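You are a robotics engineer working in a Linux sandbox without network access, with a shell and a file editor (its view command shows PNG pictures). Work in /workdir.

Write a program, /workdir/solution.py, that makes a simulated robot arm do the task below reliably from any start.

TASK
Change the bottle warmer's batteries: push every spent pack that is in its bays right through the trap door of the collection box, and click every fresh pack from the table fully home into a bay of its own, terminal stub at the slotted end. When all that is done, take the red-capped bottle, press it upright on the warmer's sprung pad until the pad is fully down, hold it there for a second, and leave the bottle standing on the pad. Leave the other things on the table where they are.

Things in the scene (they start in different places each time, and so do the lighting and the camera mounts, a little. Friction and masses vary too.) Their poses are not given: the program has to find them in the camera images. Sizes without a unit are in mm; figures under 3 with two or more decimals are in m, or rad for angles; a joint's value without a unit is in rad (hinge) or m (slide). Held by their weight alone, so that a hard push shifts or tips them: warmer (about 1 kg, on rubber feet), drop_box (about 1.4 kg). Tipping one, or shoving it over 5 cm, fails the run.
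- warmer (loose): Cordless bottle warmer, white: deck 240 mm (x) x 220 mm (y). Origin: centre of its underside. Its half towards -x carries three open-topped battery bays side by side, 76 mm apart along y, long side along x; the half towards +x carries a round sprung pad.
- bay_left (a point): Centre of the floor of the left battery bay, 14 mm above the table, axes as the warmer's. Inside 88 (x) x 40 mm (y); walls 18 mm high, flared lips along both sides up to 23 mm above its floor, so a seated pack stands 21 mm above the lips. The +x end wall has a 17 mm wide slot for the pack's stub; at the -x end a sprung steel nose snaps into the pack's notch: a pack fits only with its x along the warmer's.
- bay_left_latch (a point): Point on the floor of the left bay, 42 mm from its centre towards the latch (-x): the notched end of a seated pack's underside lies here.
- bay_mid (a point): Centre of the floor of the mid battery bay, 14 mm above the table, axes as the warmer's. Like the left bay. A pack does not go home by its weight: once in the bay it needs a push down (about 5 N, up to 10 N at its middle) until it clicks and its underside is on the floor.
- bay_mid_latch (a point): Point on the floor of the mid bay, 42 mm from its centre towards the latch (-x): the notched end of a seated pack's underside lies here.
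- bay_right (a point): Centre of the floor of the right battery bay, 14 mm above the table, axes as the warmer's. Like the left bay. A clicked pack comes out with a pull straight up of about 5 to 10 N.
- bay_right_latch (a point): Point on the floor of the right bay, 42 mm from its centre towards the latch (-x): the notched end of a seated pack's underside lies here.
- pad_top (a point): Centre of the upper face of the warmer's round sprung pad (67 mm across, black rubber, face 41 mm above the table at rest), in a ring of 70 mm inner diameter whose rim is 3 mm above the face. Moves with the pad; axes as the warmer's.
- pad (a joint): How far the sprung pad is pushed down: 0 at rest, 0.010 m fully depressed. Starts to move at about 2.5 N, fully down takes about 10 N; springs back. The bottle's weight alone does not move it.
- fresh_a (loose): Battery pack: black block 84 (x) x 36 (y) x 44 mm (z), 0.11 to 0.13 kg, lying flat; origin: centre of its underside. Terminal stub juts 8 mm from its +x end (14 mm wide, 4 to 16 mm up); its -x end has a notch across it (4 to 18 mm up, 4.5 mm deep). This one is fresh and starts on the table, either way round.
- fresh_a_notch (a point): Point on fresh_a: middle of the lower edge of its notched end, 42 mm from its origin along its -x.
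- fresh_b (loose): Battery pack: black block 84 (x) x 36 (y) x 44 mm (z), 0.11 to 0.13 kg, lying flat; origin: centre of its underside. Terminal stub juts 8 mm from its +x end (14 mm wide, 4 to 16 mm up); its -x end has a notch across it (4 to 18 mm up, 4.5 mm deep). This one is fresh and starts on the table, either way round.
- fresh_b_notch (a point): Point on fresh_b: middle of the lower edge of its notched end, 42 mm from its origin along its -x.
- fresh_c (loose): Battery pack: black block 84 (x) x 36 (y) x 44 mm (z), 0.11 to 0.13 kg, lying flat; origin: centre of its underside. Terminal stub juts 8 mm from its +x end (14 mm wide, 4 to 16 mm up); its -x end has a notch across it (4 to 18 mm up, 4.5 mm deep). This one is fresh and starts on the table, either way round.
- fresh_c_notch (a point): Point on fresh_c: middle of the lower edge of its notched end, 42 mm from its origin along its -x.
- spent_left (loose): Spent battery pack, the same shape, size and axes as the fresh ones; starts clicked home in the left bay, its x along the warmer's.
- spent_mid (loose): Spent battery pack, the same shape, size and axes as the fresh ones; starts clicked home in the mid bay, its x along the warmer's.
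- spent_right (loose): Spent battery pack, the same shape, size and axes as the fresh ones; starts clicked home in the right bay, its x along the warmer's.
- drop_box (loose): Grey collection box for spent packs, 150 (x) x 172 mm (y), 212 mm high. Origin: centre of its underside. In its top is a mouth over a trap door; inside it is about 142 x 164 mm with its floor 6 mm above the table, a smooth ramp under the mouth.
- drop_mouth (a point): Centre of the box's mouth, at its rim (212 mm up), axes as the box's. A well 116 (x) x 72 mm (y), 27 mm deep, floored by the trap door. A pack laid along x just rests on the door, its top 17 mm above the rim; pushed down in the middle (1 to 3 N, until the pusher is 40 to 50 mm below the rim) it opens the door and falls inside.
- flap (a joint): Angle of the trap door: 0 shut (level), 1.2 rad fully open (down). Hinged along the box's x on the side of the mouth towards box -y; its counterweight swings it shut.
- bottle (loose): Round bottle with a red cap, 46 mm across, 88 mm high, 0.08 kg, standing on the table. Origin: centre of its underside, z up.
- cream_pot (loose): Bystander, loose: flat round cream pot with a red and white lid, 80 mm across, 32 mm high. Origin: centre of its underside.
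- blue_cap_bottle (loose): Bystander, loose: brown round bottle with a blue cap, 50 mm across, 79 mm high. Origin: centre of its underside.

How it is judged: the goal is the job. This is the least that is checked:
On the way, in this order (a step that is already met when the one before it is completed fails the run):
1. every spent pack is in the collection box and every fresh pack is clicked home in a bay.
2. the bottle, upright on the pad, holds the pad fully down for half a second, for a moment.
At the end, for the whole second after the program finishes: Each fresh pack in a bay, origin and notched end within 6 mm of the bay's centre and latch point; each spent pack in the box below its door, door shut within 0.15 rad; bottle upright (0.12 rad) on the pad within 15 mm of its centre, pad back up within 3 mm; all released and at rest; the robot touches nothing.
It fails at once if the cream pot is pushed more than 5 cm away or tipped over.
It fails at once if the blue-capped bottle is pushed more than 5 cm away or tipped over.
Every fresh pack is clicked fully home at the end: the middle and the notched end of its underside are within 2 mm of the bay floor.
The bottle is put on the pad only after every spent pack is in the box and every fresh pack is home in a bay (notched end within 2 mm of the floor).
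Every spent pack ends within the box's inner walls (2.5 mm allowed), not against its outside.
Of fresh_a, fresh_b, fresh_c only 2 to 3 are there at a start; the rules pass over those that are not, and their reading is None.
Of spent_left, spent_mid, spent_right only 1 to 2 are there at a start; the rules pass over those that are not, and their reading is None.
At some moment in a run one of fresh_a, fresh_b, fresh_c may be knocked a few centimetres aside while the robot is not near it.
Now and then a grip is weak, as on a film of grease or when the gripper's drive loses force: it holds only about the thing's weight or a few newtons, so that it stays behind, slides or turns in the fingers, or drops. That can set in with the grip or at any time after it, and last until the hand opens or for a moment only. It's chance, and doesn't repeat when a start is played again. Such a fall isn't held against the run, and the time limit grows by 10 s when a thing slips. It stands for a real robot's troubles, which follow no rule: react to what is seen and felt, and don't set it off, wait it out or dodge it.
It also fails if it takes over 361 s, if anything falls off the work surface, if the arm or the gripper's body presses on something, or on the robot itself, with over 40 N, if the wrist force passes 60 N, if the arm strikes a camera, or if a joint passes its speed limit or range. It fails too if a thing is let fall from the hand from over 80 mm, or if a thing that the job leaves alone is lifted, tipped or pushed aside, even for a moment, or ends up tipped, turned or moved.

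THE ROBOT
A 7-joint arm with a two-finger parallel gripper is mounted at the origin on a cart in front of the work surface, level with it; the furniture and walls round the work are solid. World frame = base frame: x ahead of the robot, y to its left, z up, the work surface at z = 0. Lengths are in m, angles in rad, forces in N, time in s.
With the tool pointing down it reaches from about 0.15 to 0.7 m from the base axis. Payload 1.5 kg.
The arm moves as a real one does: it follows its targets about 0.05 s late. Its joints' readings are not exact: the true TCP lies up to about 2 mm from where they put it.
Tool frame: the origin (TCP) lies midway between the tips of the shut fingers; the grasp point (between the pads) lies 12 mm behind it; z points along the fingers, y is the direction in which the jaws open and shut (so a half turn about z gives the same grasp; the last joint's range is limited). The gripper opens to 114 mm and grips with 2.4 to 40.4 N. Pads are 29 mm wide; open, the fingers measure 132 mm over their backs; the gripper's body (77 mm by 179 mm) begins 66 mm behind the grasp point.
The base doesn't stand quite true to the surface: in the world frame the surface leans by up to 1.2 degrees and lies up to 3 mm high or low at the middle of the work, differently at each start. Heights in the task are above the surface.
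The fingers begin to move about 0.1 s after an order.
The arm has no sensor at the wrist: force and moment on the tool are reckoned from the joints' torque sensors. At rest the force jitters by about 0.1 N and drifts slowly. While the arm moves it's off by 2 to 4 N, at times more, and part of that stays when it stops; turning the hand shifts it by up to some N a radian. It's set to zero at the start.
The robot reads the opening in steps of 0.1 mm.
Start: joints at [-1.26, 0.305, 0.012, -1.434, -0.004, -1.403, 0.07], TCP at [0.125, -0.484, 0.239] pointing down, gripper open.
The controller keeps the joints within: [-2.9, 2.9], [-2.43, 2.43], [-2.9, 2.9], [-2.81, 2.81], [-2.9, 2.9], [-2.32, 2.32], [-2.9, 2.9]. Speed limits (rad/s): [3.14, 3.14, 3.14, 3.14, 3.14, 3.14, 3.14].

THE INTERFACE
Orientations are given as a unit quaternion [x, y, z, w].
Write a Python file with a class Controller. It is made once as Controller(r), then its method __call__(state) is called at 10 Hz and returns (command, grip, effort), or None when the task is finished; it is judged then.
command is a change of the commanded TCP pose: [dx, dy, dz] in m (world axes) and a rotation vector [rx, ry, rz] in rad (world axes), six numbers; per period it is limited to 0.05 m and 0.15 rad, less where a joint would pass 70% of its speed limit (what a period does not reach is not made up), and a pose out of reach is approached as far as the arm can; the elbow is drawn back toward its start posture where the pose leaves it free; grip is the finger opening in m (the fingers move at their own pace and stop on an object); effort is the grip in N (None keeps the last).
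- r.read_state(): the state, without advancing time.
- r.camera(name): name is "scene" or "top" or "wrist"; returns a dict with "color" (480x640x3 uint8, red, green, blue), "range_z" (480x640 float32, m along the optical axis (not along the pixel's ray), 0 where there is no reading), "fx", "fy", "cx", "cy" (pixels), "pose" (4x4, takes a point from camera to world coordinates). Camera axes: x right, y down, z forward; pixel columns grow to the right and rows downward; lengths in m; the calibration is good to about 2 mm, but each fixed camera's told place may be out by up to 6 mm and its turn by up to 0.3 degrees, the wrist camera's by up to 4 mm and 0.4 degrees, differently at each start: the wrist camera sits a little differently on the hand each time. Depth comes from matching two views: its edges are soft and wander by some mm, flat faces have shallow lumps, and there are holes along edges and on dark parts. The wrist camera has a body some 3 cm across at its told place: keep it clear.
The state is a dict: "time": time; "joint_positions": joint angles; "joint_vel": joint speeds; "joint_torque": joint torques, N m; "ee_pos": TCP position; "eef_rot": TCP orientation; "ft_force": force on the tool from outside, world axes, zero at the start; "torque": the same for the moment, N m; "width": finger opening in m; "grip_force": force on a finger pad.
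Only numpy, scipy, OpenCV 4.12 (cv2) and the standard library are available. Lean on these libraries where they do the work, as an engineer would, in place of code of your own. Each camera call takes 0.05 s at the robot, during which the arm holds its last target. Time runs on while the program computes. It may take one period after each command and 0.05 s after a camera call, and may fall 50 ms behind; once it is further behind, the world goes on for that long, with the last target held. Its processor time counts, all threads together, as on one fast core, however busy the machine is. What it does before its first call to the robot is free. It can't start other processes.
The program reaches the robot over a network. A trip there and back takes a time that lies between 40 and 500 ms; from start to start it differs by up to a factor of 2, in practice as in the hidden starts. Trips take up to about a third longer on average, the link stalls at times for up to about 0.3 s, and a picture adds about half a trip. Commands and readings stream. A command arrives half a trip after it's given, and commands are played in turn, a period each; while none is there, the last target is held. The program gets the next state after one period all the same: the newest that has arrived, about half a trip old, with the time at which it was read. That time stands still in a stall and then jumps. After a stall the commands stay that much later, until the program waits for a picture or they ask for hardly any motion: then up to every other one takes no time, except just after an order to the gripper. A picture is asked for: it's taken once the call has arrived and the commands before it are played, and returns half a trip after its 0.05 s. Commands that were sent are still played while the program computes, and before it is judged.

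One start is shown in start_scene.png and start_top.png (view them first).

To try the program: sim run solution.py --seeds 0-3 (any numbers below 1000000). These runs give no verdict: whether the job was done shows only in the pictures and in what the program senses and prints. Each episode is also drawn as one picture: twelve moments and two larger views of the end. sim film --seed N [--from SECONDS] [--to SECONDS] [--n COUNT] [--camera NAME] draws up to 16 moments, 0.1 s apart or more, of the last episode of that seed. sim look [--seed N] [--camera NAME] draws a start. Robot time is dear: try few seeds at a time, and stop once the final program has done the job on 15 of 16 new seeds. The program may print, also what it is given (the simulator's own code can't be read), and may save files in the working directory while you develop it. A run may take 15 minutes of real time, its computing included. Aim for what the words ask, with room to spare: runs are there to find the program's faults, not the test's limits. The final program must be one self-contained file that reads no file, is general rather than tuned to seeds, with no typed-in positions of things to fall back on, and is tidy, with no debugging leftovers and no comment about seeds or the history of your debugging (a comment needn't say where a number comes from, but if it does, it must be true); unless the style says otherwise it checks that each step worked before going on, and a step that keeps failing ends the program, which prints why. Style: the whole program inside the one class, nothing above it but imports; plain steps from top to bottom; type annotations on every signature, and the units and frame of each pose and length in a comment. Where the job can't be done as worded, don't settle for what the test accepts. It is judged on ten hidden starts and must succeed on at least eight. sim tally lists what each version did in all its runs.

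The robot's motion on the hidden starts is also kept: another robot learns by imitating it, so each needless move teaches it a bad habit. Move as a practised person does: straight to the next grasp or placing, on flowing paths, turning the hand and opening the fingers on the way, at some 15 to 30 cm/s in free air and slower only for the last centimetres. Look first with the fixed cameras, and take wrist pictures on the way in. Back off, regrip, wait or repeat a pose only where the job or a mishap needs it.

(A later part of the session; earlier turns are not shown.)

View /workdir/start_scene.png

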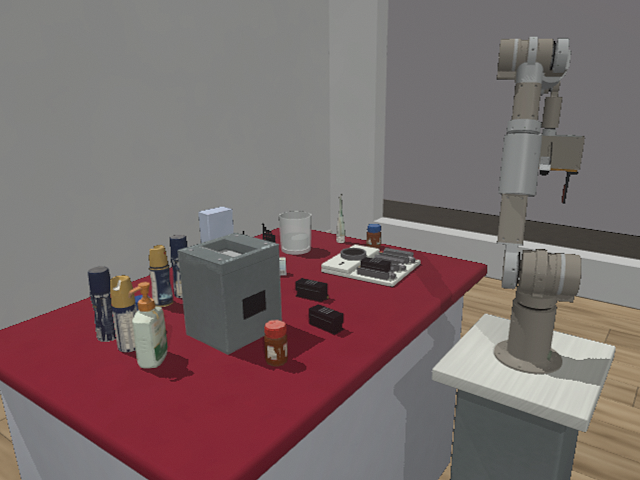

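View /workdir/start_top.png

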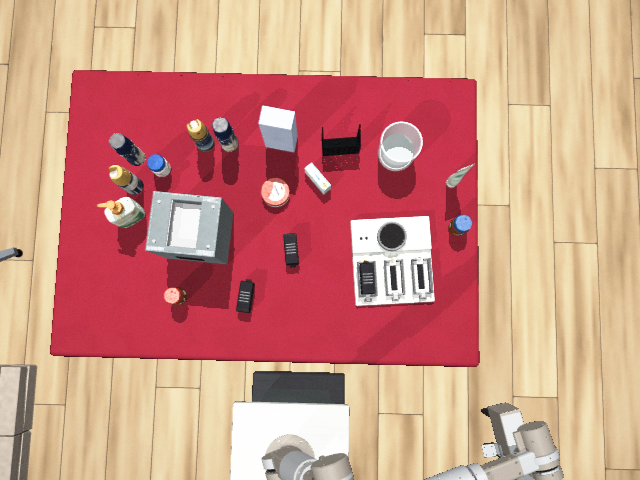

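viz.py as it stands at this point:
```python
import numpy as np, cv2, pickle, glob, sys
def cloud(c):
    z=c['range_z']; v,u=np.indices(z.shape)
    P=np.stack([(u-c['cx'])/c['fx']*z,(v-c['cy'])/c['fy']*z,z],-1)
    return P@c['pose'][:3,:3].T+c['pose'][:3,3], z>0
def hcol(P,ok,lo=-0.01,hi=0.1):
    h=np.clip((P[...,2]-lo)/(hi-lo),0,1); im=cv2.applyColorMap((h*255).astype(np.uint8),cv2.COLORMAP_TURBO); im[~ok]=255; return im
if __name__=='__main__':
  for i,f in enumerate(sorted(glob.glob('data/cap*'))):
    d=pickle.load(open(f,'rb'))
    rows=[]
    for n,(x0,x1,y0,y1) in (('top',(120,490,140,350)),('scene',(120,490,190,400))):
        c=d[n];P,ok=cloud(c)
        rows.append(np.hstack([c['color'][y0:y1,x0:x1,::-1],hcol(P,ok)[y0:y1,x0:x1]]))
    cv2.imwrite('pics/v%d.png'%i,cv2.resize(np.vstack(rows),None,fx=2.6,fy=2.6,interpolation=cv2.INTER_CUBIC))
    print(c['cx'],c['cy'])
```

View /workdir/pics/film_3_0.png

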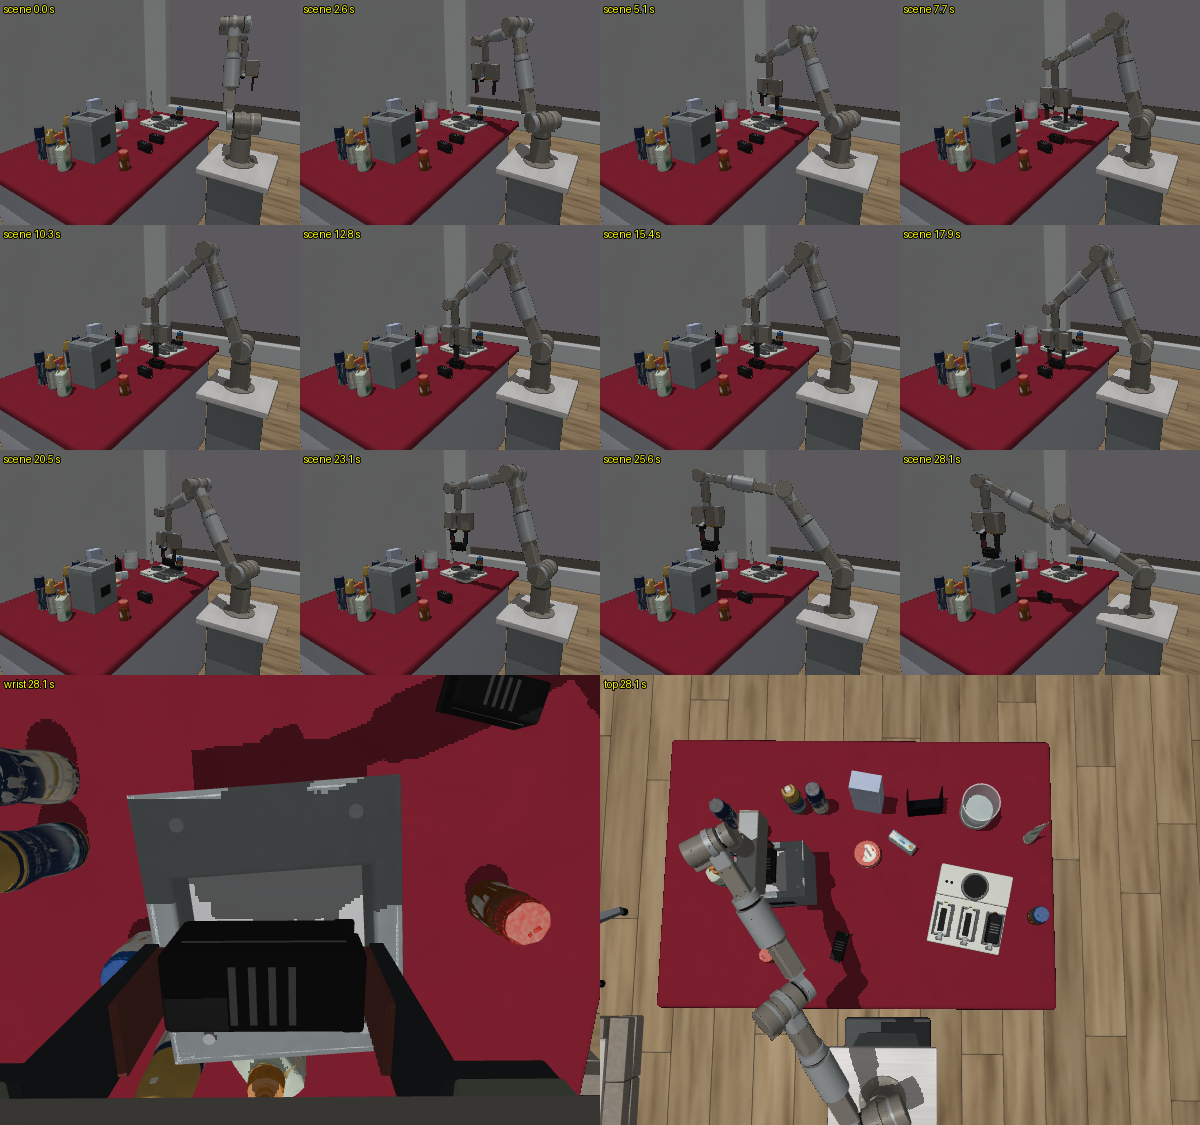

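```bash
cd /workdir; cat > kin.py <<'E'
from viz import *
from scipy.spatial.transform import Rotation as R
from scipy.optimize import least_squares
np.set_printoptions(precision=4,suppress=True,linewidth=200)
log,pics=pickle.load(open('data/survey.pkl','rb'))
for i in (0,34,70,150,190,-12,-8,-1): print(log[i]['joint_positions'],log[i]['ee_pos'])
print(pics['scene']['st']['joint_positions'],pics['scene']['st']['ee_pos'])
Q=np.array([l['joint_positions'] for l in log]);P=np.array([l['ee_pos'] for l in log]);Rr=R.from_quat([l['eef_rot'] for l in log])
import itertools
best=[]
for sg in itertools.product((1,-1),repeat=6):
    ax=[np.array([0,0,1.])]+[np.array([0,1.,0] if i%2==0 else [0,0,1.])*s for i,s in enumerate(sg)]
    Rs=[R.identity(len(Q))]
    for j in range(7): Rs.append(Rs[-1]*R.from_rotvec(Q[:,j:j+1]*ax[j]))
    e=Rs[-1].inv()*Rr; best.append(((e*e.mean().inv()).magnitude().max(),sg,Rs,e.mean()))
best.sort(key=lambda b:b[0]);print([b[:2] for b in best[:3]],best[0][3].as_matrix())
Rs=best[0][2]
A=np.concatenate([Rs[i].as_matrix()[:,:,k:k+1] for i,k in ((0,2),(2,2),(3,0),(4,2),(4,0),(6,0),(7,2),(1,0),(1,1))],2).reshape(-1,9)
x,res,*_=np.linalg.lstsq(A,P.ravel(),rcond=None);print(x,np.abs(A@x-P.ravel()).max())
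E
python3 kin.py
cat > v4.py <<'E'
from viz import *
from scipy.spatial.transform import Rotation as R
np.set_printoptions(precision=4,suppress=True,linewidth=200)
ims=[]
for f in sorted(glob.glob('data/cap*')):
    d=pickle.load(open(f,'rb'));st=d['state'];c=d['wrist']
    T=np.eye(4);T[:3,:3]=R.from_quat(st['eef_rot']).as_matrix();T[:3,3]=st['ee_pos']
    X=np.linalg.inv(T)@c['pose'];print(X[:3,3],R.from_matrix(X[:3,:3]).as_euler('xyz',degrees=True),c['cx'],c['cy'],c['fx'],c['fy'])
    P,ok=cloud(dict(c,pose=X)); m=ok&(c['range_z']<0.25); p=P[m]; col=c['color'][m][:,::-1]
    row=[]
    for a,b in ((1,2),(1,0),(0,2)):
        im=np.full((600,640,3),255,np.uint8)
        for g in range(-100,100,10):
            cv2.line(im,(320+g*4,0),(320+g*4,600),(200,200,200) if g else (0,0,255)); cv2.line(im,(0,400+g*4),(640,400+g*4),(200,200,200) if g else (0,0,255))
        u=(p[:,a]*4000+320).astype(int);v=(p[:,b]*4000+400).astype(int);k=(u>=0)&(u<640)&(v>=0)&(v<600);im[v[k],u[k]]=col[k];row.append(im)
    ims.append(np.hstack(row))
cv2.imwrite('pics/a.png',np.vstack(ims))
log,pics=pickle.load(open('data/survey.pkl','rb'))
cv2.imwrite('pics/b.png',cv2.resize(pics['w14']['color'][40:420,0:460,::-1],None,fx=3.5,fy=3.5,interpolation=cv2.INTER_NEAREST))
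E
python3 v4.py
```

View /workdir/pics/a.png

View /workdir/pics/b.png

```text
[-1.2584  0.3049  0.0146 -1.4339  0.0012 -1.4036  0.0679] [ 0.1285 -0.4829  0.2382]
[-0.4813  0.4607  0.135  -1.2537 -0.0633 -1.4356  1.417 ] [ 0.5116 -0.2514  0.2203]
[ 0.0309  0.3408  0.0703 -1.8603 -0.0302 -0.9423  1.7269] [0.4525 0.0057 0.0757]
[ 0.1202  0.3596 -0.0421 -1.8399  0.0171 -0.9478  1.6821] [0.4515 0.0057 0.0753]
[-0.3544  0.5809 -0.0544 -1.4098  0.0299 -1.1501  1.3501] [ 0.5211 -0.2502  0.0997]
[ 0.233   0.5444  0.1868 -0.8989 -0.0954 -1.705   1.9637] [0.5839 0.162  0.3021]
[ 0.2882  0.6162  0.2062 -0.7585 -0.1187 -1.7769  2.0053] [0.5955 0.1988 0.3093]
[ 0.4208  0.939   0.3601 -0.1751 -0.3289 -2.0364  2.0612] [0.6417 0.2784 0.293 ]
[ 0.4168  0.9631  0.5983 -0.1211 -0.5557 -2.0788  2.0716] [0.643  0.2872 0.2872]
[(np.float64(7.138758670460197e-16), (1, 1, -1, 1, -1, 1)), (np.float64(0.033181467594149965), (-1, 1, 1, 1, 1, 1)), (np.float64(0.25033151503489187), (1, -1, -1, -1, -1, 1))] [[-1. -0. -0.]
 [ 0. -1.  0.]
 [-0. -0.  1.]]
[ 0.3823  0.4414  0.0076  0.3711  0.0161  0.0077  0.4864  0.0096 -0.0331] 0.011199816609881397
[ 0.0766  0.0159 -0.1635] [-15.7652   0.0182  89.9316] 320.52227417462115 243.39007958677274 450.30316419993227 450.30316419993227
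[ 0.0766  0.016  -0.1634] [-15.7617   0.0228  89.9375] 320.52227417462115 243.39007958677274 450.30316419993227 450.30316419993227
```

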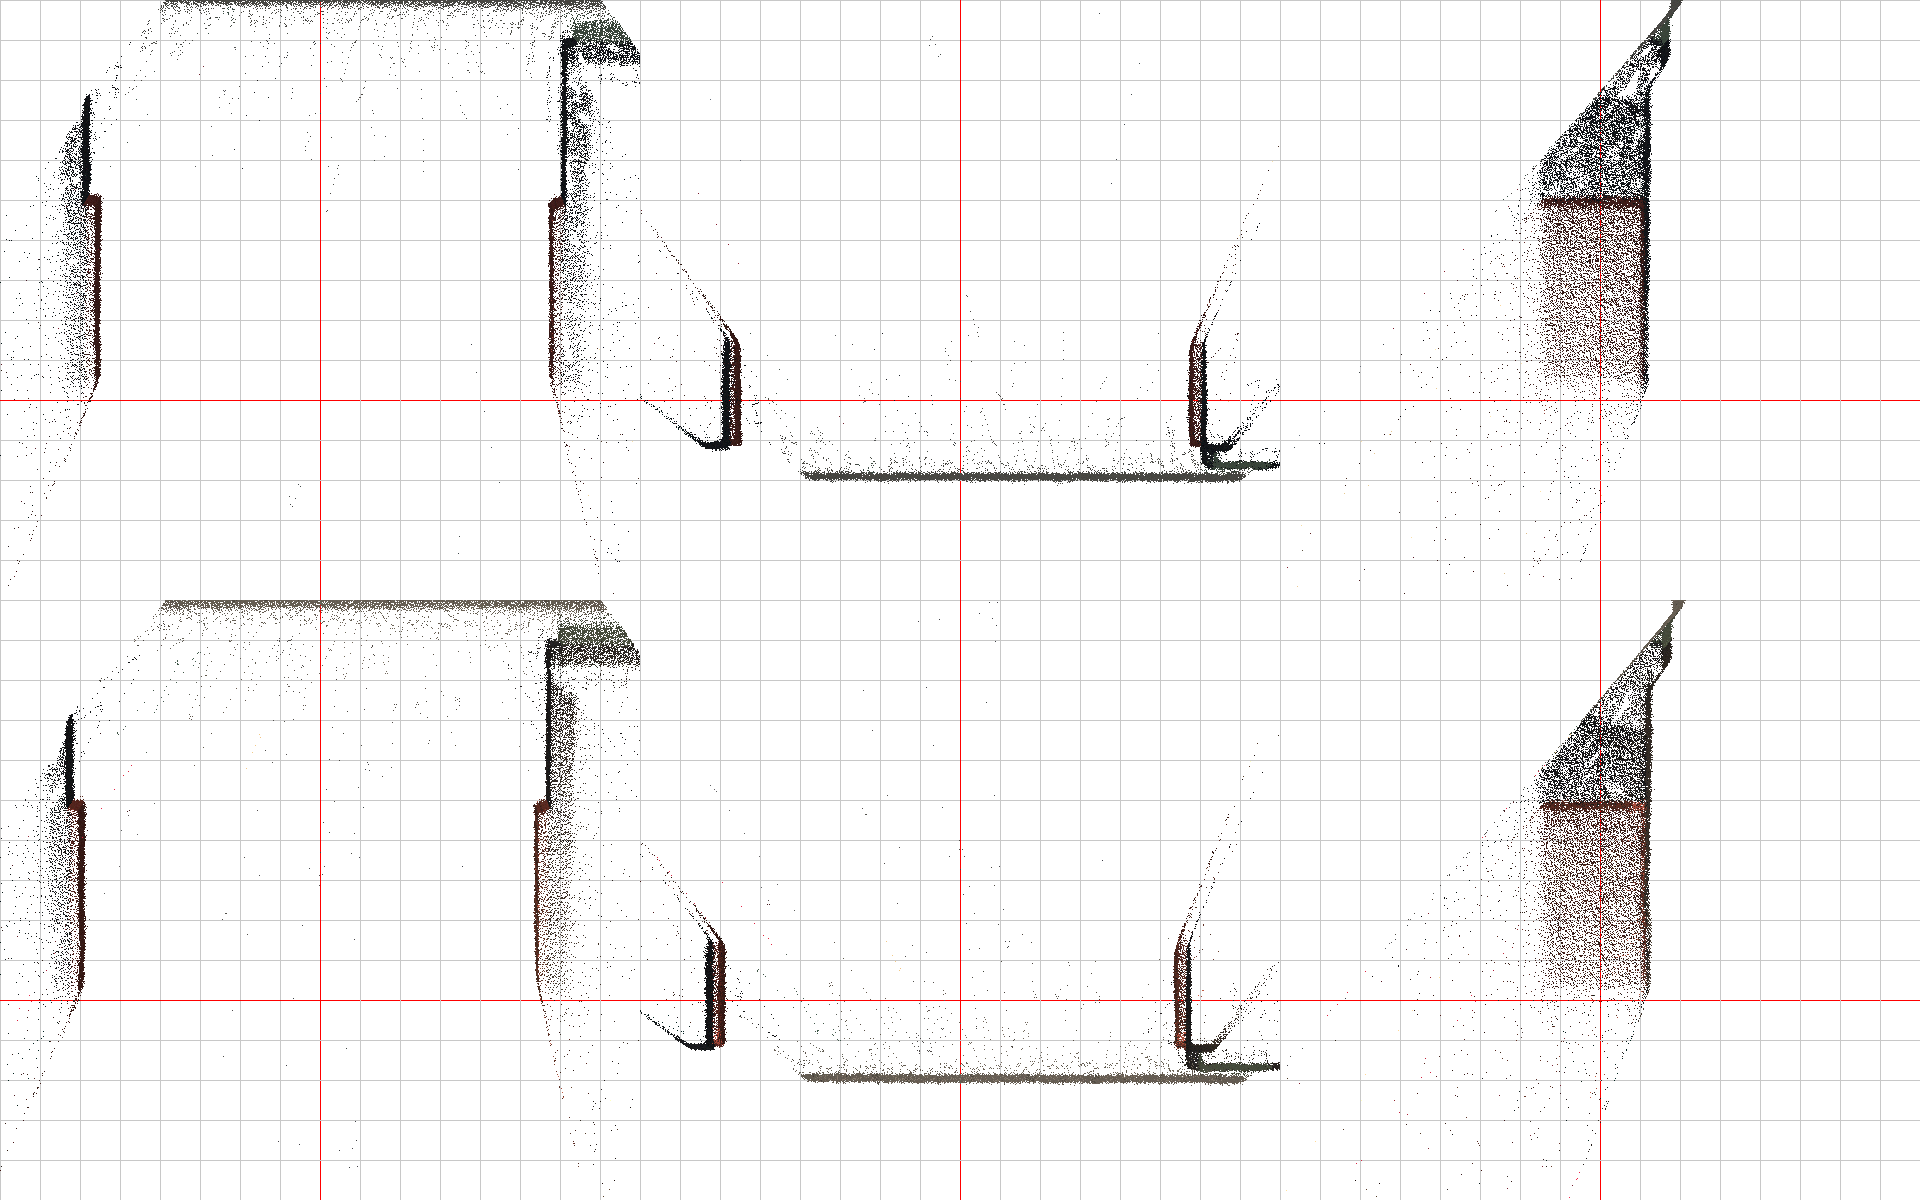

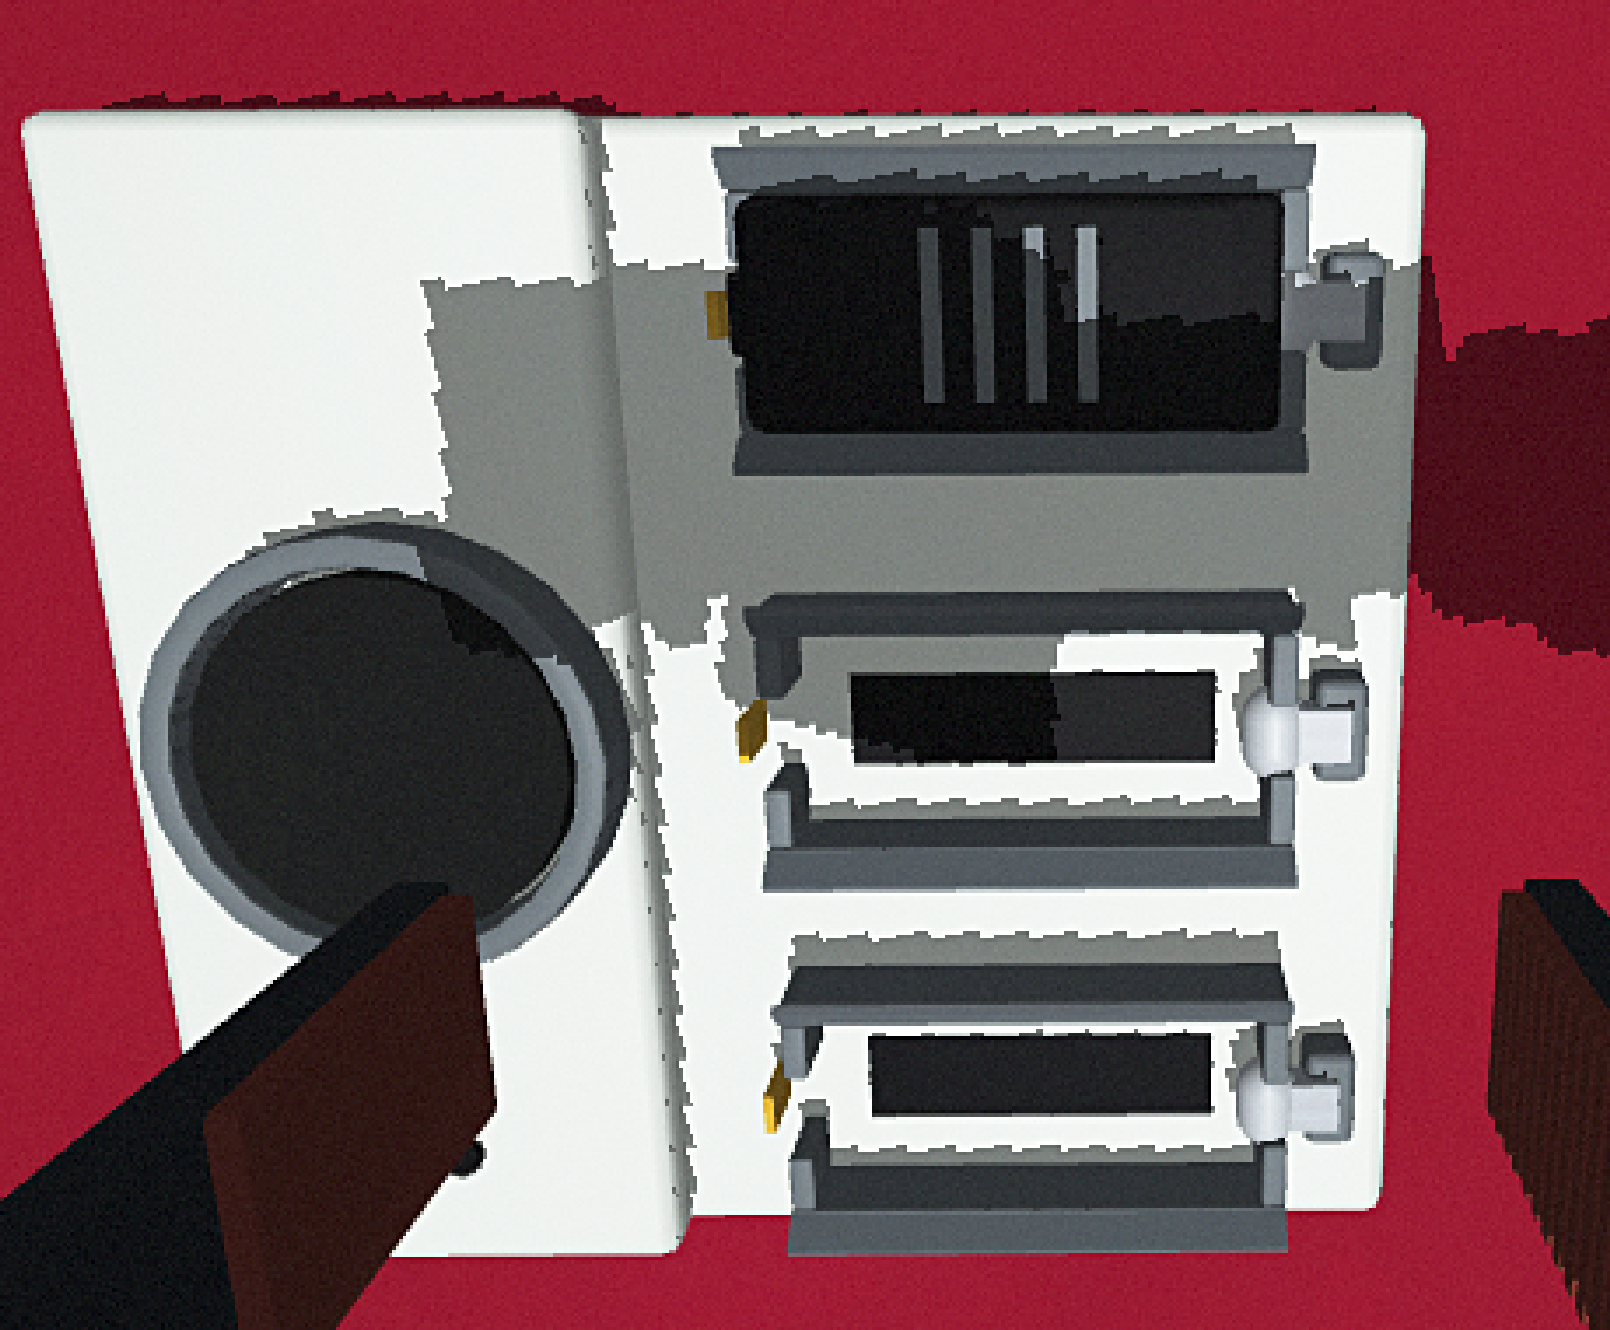

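```bash
cd /workdir; cat >> kin.py <<'E'
A=np.concatenate([Rs[i].as_matrix()[:,:,k:k+1] for i,k in ((0,2),(1,0),(1,1),(2,0),(2,2),(3,0),(3,1),(4,0),(4,2),(5,0),(5,1),(6,0),(6,2),(7,0),(7,1))],2).reshape(-1,15)
x,res,*_=np.linalg.lstsq(A,P.ravel(),rcond=None);print(x,np.abs(A@x-P.ravel()).max())
E
python3 kin.py | tail -1
cat > v5.py <<'E'
from viz import *
from scipy.spatial.transform import Rotation as R
np.set_printoptions(precision=2,suppress=True,linewidth=200)
log,pics=pickle.load(open('data/survey.pkl','rb'))
def plane(P):
    A=np.c_[P[:,:2],np.ones(len(P))];k=np.abs(P[:,2])<.012
    for t in(.004,.002,.002):
        c=np.linalg.lstsq(A[k],P[k,2],rcond=None)[0];k=np.abs(A@c-P[:,2])<t
    return c,np.std((A@c-P[:,2])[k])
for n in('w22','w14','w09','p13','p07','box1','top'):
    P,ok=cloud(pics[n]);c,s=plane(P[ok]);print(n,np.degrees(c[:2]),(c@[.5,-.25,1])*1e3,(c@[.45,0,1])*1e3,s*1e3)
c=pics['w14'];P,ok=cloud(c);pl,_=plane(P[ok])
n=np.r_[-pl[:2],1];n/=np.linalg.norm(n);T=np.eye(4);Rz=R.align_vectors([n],[[0,0,1]])[0]*R.from_euler('z',-11,degrees=True);T[:3,:3]=Rz.as_matrix();T[:3,3]=[.52,-.252,pl@[.52,-.252,1]]
def ortho(c,z):
    y,x=np.mgrid[.125:-.125:-.00025,-.08:.2:.00025];W=np.stack([x,y,0*x+z,0*x+1],-1)@(np.linalg.inv(c['pose'])@T).T
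    u=(W[...,0]/W[...,2]*c['fx']+c['cx']).astype('f4');v=(W[...,1]/W[...,2]*c['fx']+c['cy']).astype('f4')
    im=cv2.remap(c['color'][...,::-1].copy(),u,v,cv2.INTER_LINEAR);return im
ims=[]
for nm in('w22','w14'):
    c=pics[nm];P,ok=cloud(dict(c,pose=np.linalg.inv(T)@c['pose']));ims.append(P[ok])
import itertools
p=np.vstack(ims)*1e3
def prof(m,a,lo,hi,st):
    for g in np.arange(lo,hi,st):
        k=m&(p[:,a]>=g)&(p[:,a]<g+st)
        if k.any():print('%.0f:%.1f'%(g+st/2,np.median(p[k,2])),end=' ')
    print('\n')
prof((abs(p[:,1])<3)&(p[:,2]<80),0,-80,190,2)
prof((abs(p[:,0])<20)&(p[:,2]<80),1,-120,120,2)
prof((abs(p[:,1]+76)<3)&(p[:,2]<80),0,-80,190,2)
cv2.imwrite('pics/a.png',np.hstack([ortho(pics['w22'],.014),ortho(pics['w22'],.037)]))
pickle.dump(T,open('data/T.pkl','wb'))
E
python3 v5.py
```

View /workdir/pics/a.png

```text
[ 0.202   0.      0.0577 -0.      0.4384 -0.     -0.0562  0.      0.3718 -0.     -0.0347 -0.      0.3193 -0.     -0.    ] 6.661338147750939e-16
w22 [0.11 0.71] 1.9913544870698892 4.982377892424094 0.7686953473974584
w14 [0.11 0.71] 1.7836312891821722 4.786193636870948 0.7100887881431936
w09 [0.12 0.71] 1.6635027996978191 4.678013775104147 0.6898247877217715
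p13 [0.09 0.68] 1.5535200069034345 4.42392623415439 0.7044365533901615
p07 [0.09 0.68] 1.429342357249157 4.30577212895376 0.6728567196815916
box1 [0.09 0.62] 2.264144554092349 4.8979678605504136 0.8295612426024681
top [-0.09  0.43] 5.871961607573828 7.82860782930842 1.1367219900569974
-79:10.9 -77:13.4 -75:14.3 -73:15.2 -71:19.5 -69:25.3 -67:26.2 -65:26.8 -63:26.9 -61:24.7 -59:20.6 -57:28.2 -55:30.7 -53:31.4 -51:29.1 -49:23.5 -47:15.1 -45:14.2 -43:14.5 -41:15.1 -39:14.8 -37:15.0 -35:14.9 -33:15.2 -31:14.9 -29:15.1 -27:15.5 -25:14.9 -23:15.0 -21:14.9 -19:15.3 -17:15.0 -15:14.9 -13:15.0 -11:15.2 -9:14.8 -7:15.0 -5:14.7 -3:14.8 -1:14.9 1:15.0 3:14.9 5:15.0 7:15.0 9:15.1 11:15.3 13:15.0 15:15.0 17:14.8 19:14.9 21:14.9 23:15.0 25:15.1 27:14.8 29:14.3 31:14.3 33:14.3 35:14.6 37:15.3 39:18.0 41:21.7 43:20.4 45:19.1 47:15.2 49:14.2 51:14.5 53:14.4 55:14.2 57:14.2 59:14.5 61:14.3 63:14.4 65:27.6 67:41.2 69:44.1 71:42.7 73:41.2 75:41.0 77:40.8 79:41.1 81:41.1 83:41.1 85:40.9 87:41.1 89:41.2 91:41.1 93:41.2 95:41.2 97:41.2 99:41.3 101:41.3 103:40.9 105:40.9 107:41.1 109:41.1 111:41.1 113:41.3 115:41.3 117:41.3 119:41.3 121:41.5 123:41.4 125:41.2 127:41.5 129:41.5 131:41.2 133:41.3 135:41.4 137:41.1 139:40.3 141:42.7 143:43.9 145:43.2 147:40.7 149:37.5 151:31.4 153:29.9 155:28.1 157:27.4 159:22.3 161:23.3 163:18.1 165:13.8 167:8.4 169:8.3 171:4.1 173:1.5 175:0.2 177:0.5 179:0.2 181:-0.0 183:0.0 185:0.1 187:0.3 189:0.2 

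-119:-0.0 -117:0.1 -115:0.1 -113:0.0 -111:0.2 -109:0.2 -107:-0.0 -105:1.1 -103:9.0 -101:13.5 -99:15.6 -97:29.4 -95:37.1 -93:35.9 -91:33.9 -89:38.0 -87:56.2 -85:58.0 -83:58.3 -81:58.3 -79:58.4 -77:58.4 -75:58.5 -73:58.5 -71:58.6 -69:58.6 -67:58.6 -65:58.6 -63:58.6 -61:58.5 -59:58.5 -57:58.2 -55:57.9 -53:56.2 -51:43.7 -49:34.4 -47:35.8 -45:37.4 -43:32.6 -41:20.2 -39:14.8 -37:14.4 -35:14.4 -33:14.4 -31:14.4 -29:14.2 -27:14.3 -25:14.3 -23:14.5 -21:14.7 -19:28.7 -17:35.6 -15:32.7 -13:25.4 -11:19.4 -9:15.1 -7:14.4 -5:14.4 -3:14.7 -1:15.0 1:15.1 3:15.1 5:15.1 7:15.1 9:15.1 11:15.0 13:15.2 15:14.8 17:14.4 19:14.3 21:14.4 23:14.4 25:20.0 27:31.7 29:35.8 31:36.9 33:34.1 35:30.2 37:25.1 39:20.8 41:16.6 43:14.8 45:14.4 47:14.4 49:14.5 51:14.5 53:14.6 55:15.0 57:25.6 59:34.9 61:31.9 63:28.5 65:23.9 67:20.4 69:16.9 71:15.0 73:14.8 75:15.0 77:15.0 79:15.0 81:15.0 83:15.1 85:15.1 87:15.2 89:15.0 91:14.7 93:14.5 95:14.4 97:14.6 99:14.4 101:21.6 103:29.9 105:35.8 107:36.2 109:33.7 111:31.0 113:28.3 115:24.8 117:20.6 119:19.8 

-79:10.0 -77:13.7 -75:14.5 -73:15.0 -71:19.2 -69:25.2 -67:26.4 -65:26.7 -63:27.4 -61:25.7 -59:21.7 -57:28.3 -55:30.8 -53:32.0 -51:38.9 -49:52.8 -47:58.1 -45:58.2 -43:58.5 -41:58.2 -39:58.6 -37:58.2 -35:58.3 -33:58.2 -31:58.0 -29:58.0 -27:58.1 -25:58.1 -23:58.2 -21:58.4 -19:58.9 -17:58.2 -15:58.2 -13:58.5 -11:59.0 -9:58.4 -7:58.5 -5:58.4 -3:59.0 -1:58.5 1:58.3 3:58.4 5:58.9 7:58.5 9:58.1 11:58.4 13:58.4 15:58.2 17:58.2 19:58.3 21:58.3 23:58.3 25:58.1 27:58.2 29:58.3 31:58.0 33:56.1 35:49.9 37:40.9 39:32.4 41:27.5 43:21.6 45:16.7 47:14.9 49:14.8 51:14.3 53:14.1 55:14.5 57:14.4 59:14.4 61:14.0 63:14.3 65:19.6 67:27.0 69:28.2 71:28.3 73:28.2 75:28.6 77:28.5 79:28.4 81:28.2 83:28.3 85:28.4 87:28.1 89:28.1 91:28.2 93:28.4 95:28.4 97:28.5 99:28.4 101:28.3 103:28.1 105:28.4 107:27.9 109:28.4 111:28.3 113:28.1 115:28.3 117:28.2 119:28.4 121:28.4 123:28.5 125:28.4 127:28.1 129:28.3 131:28.2 133:28.2 135:28.1 137:28.1 139:28.3 141:28.4 143:28.2 145:28.3 147:28.3 149:28.4 151:28.3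 153:28.2 155:28.3 157:27.5 159:25.5 161:22.4 163:19.4 165:17.2 167:12.8 169:10.2 171:9.2 173:4.4 175:1.1 177:0.6 179:0.1 181:0.1 183:-0.1 185:-0.2 187:-0.0 189:-0.2
```

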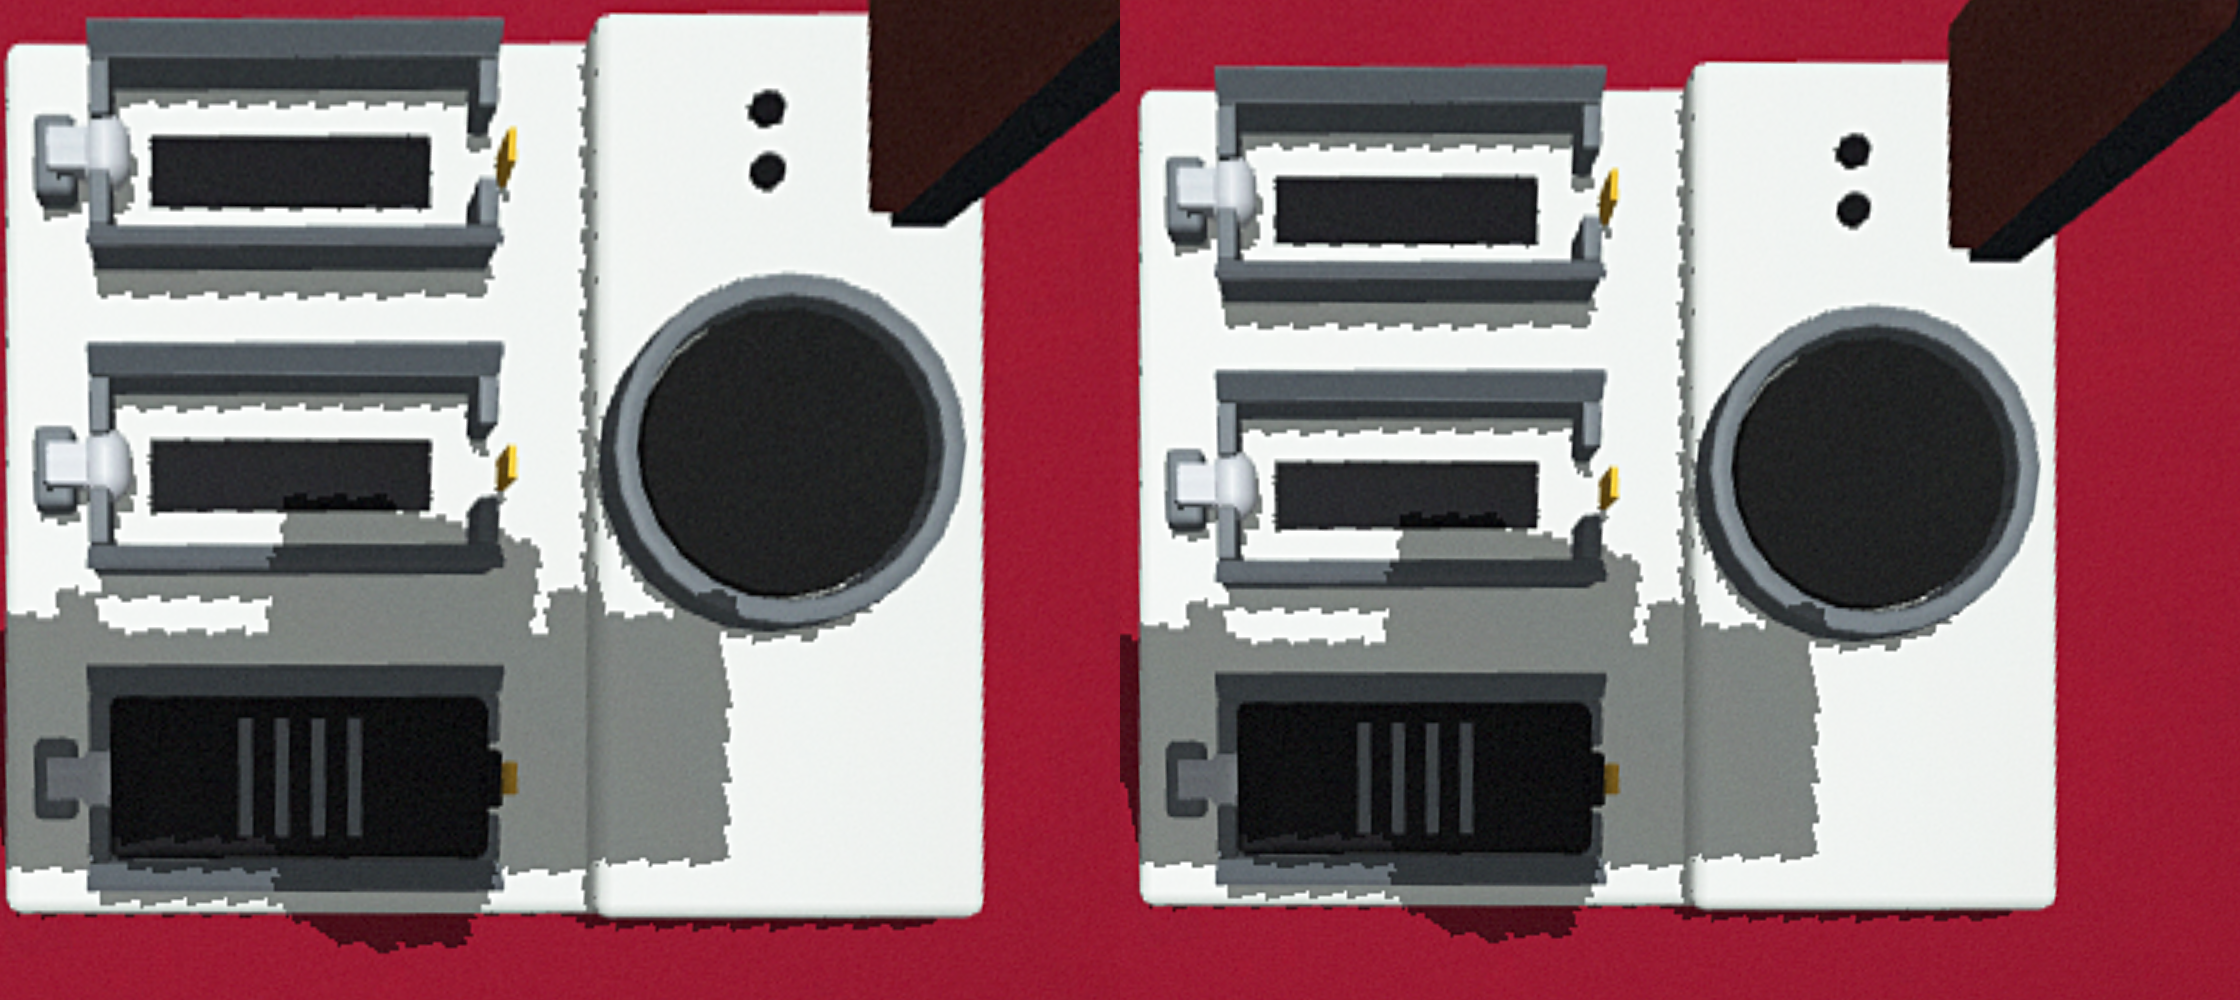

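```bash
cd /workdir; cat > v6.py <<'E'
from viz import *
from scipy.spatial.transform import Rotation as R
np.set_printoptions(precision=2,suppress=True,linewidth=200)
ims=[]
def ortho(c,X,pts):
    W=pts@np.linalg.inv(X)[:3,:3].T+np.linalg.inv(X)[:3,3]
    u=(W[...,0]/W[...,2]*c['fx']+c['cx']).astype('f4');v=(W[...,1]/W[...,2]*c['fx']+c['cy']).astype('f4')
    return cv2.remap((255*(c['color'][...,::-1]/255)**.6).astype('u1'),u,v,cv2.INTER_LINEAR)
def grid(im):
    for g in range(0,800,100): im[g:g+1]=(0,255,0); im[:,g:g+1]=(0,255,0)
    return im
for f in sorted(glob.glob('data/cap*')):
    d=pickle.load(open(f,'rb'));st=d['state'];c=d['wrist']
    T=np.eye(4);T[:3,:3]=R.from_quat(st['eef_rot']).as_matrix();T[:3,3]=st['ee_pos']
    X=np.linalg.inv(T)@c['pose']
    P,ok=cloud(dict(c,pose=X)); p=P[ok]*1e3
    ys=[np.median(p[(abs(p[:,1]-s*57)<7)&(abs(p[:,0])<6)&(p[:,2]>-42)&(p[:,2]<-15),1]) for s in(-1,1)]
    dy=np.mean(ys);a=abs(p[:,1]-dy)
    k=(a>62.5)&(a<66)&(p[:,0]>5)&(p[:,0]<22)&(p[:,2]>-70)&(p[:,2]<-40)
    k2=(a>57.8)&(a<59.3)&(abs(p[:,0])<7)&(p[:,2]>-57)&(p[:,2]<-43)
    print(ys,dy,'x',np.median(p[k,0]),k.sum(),'z',np.median(p[k2,2]),k2.sum(),np.std(p[k2,2]))
    z,x=np.mgrid[-.06:.01:.0001,-.02:.02:.0001]
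    for y in ys: ims.append(grid(ortho(c,X,np.stack([x,0*x+y/1e3,z],-1))))
    if len(ims)==2:X0=X
log,pics=pickle.load(open('data/survey.pkl','rb'))
cv2.imwrite('pics/a.png',np.hstack(ims))
for n in('held','over11','box1','box2'):
    c=pics[n];P,ok=cloud(dict(c,pose=X0));p=P[ok]*1e3;p=p[(abs(p[:,1])<30)&(p[:,2]<25)&(p[:,2]>-40)]
    t=p[(p[:,0]>-14)&(p[:,0]<8)&(p[:,2]<-10)];s=p[(p[:,2]>-8)&(p[:,2]<15)&(p[:,0]>8)]
    print(n,np.linalg.lstsq(np.c_[t[:,:2],np.ones(len(t))],t[:,2])[0]*[57,57,1],np.linalg.lstsq(np.c_[s[:,1:],np.ones(len(s))],s[:,0])[0]*[57,57,1],len(t),len(s))
zt=np.median(t[:,2])/1e3
x,y=np.mgrid[.03:-.03:-.0001,-.05:.05:.0001];cv2.imwrite('pics/b.png',grid(ortho(pics['box1'],X0,np.stack([x,y,0*x+zt],-1))))
for n in('box2',):
    P,ok=cloud(pics[n]);p=P[ok&(abs(P[...,2]-.192)<.002)];print(p.mean(0),p.min(0),p.max(0))
E
python3 v6.py
```

View /workdir/pics/a.png

View /workdir/pics/b.png

```text
[np.float64(-55.58392203620548), np.float64(57.75393970933221)] 1.0850088365633646 x 11.709524010080893 1147 z -49.84082845144577 555 2.0471388687185286
[np.float64(-59.63095784169737), np.float64(54.158808722982535)] -2.736074559357416 x 11.973559264884956 963 z -48.75264426987788 530 1.6239864629244927
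held [ -0.75   0.2  -14.48] [-0.01  1.05 12.17] 8603 3147
over11 [ -0.82   0.23 -14.4 ] [ 0.25  0.53 12.2 ] 7893 2982
box1 [ -0.6    0.2  -14.31] [-0.03  1.02 12.1 ] 8179 3004
box2 [ -0.81   0.19 -14.14] [-0.02  0.74 12.06] 8199 3022
[0.64 0.28 0.19] [0.41 0.21 0.19] [0.75 0.44 0.19]
```

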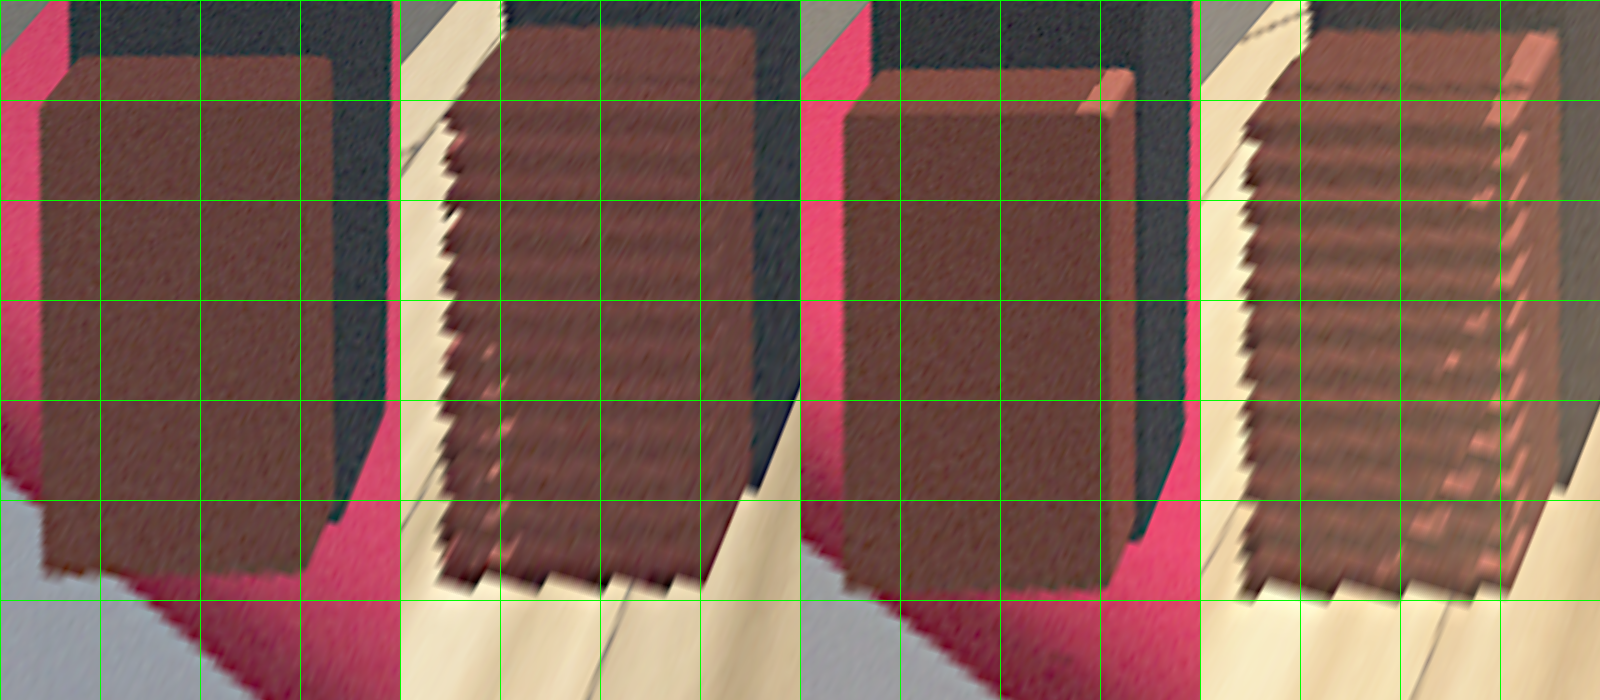

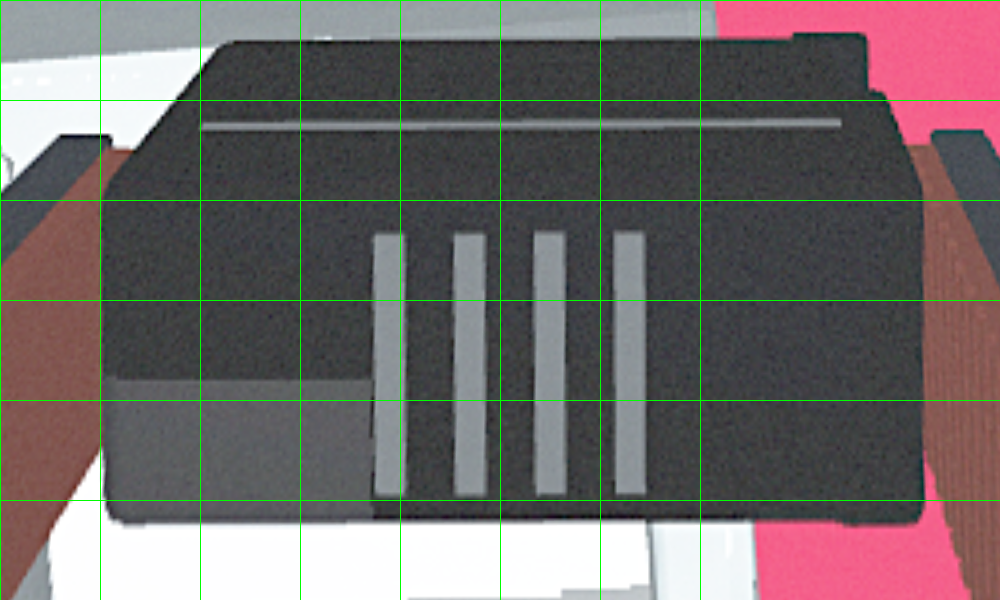

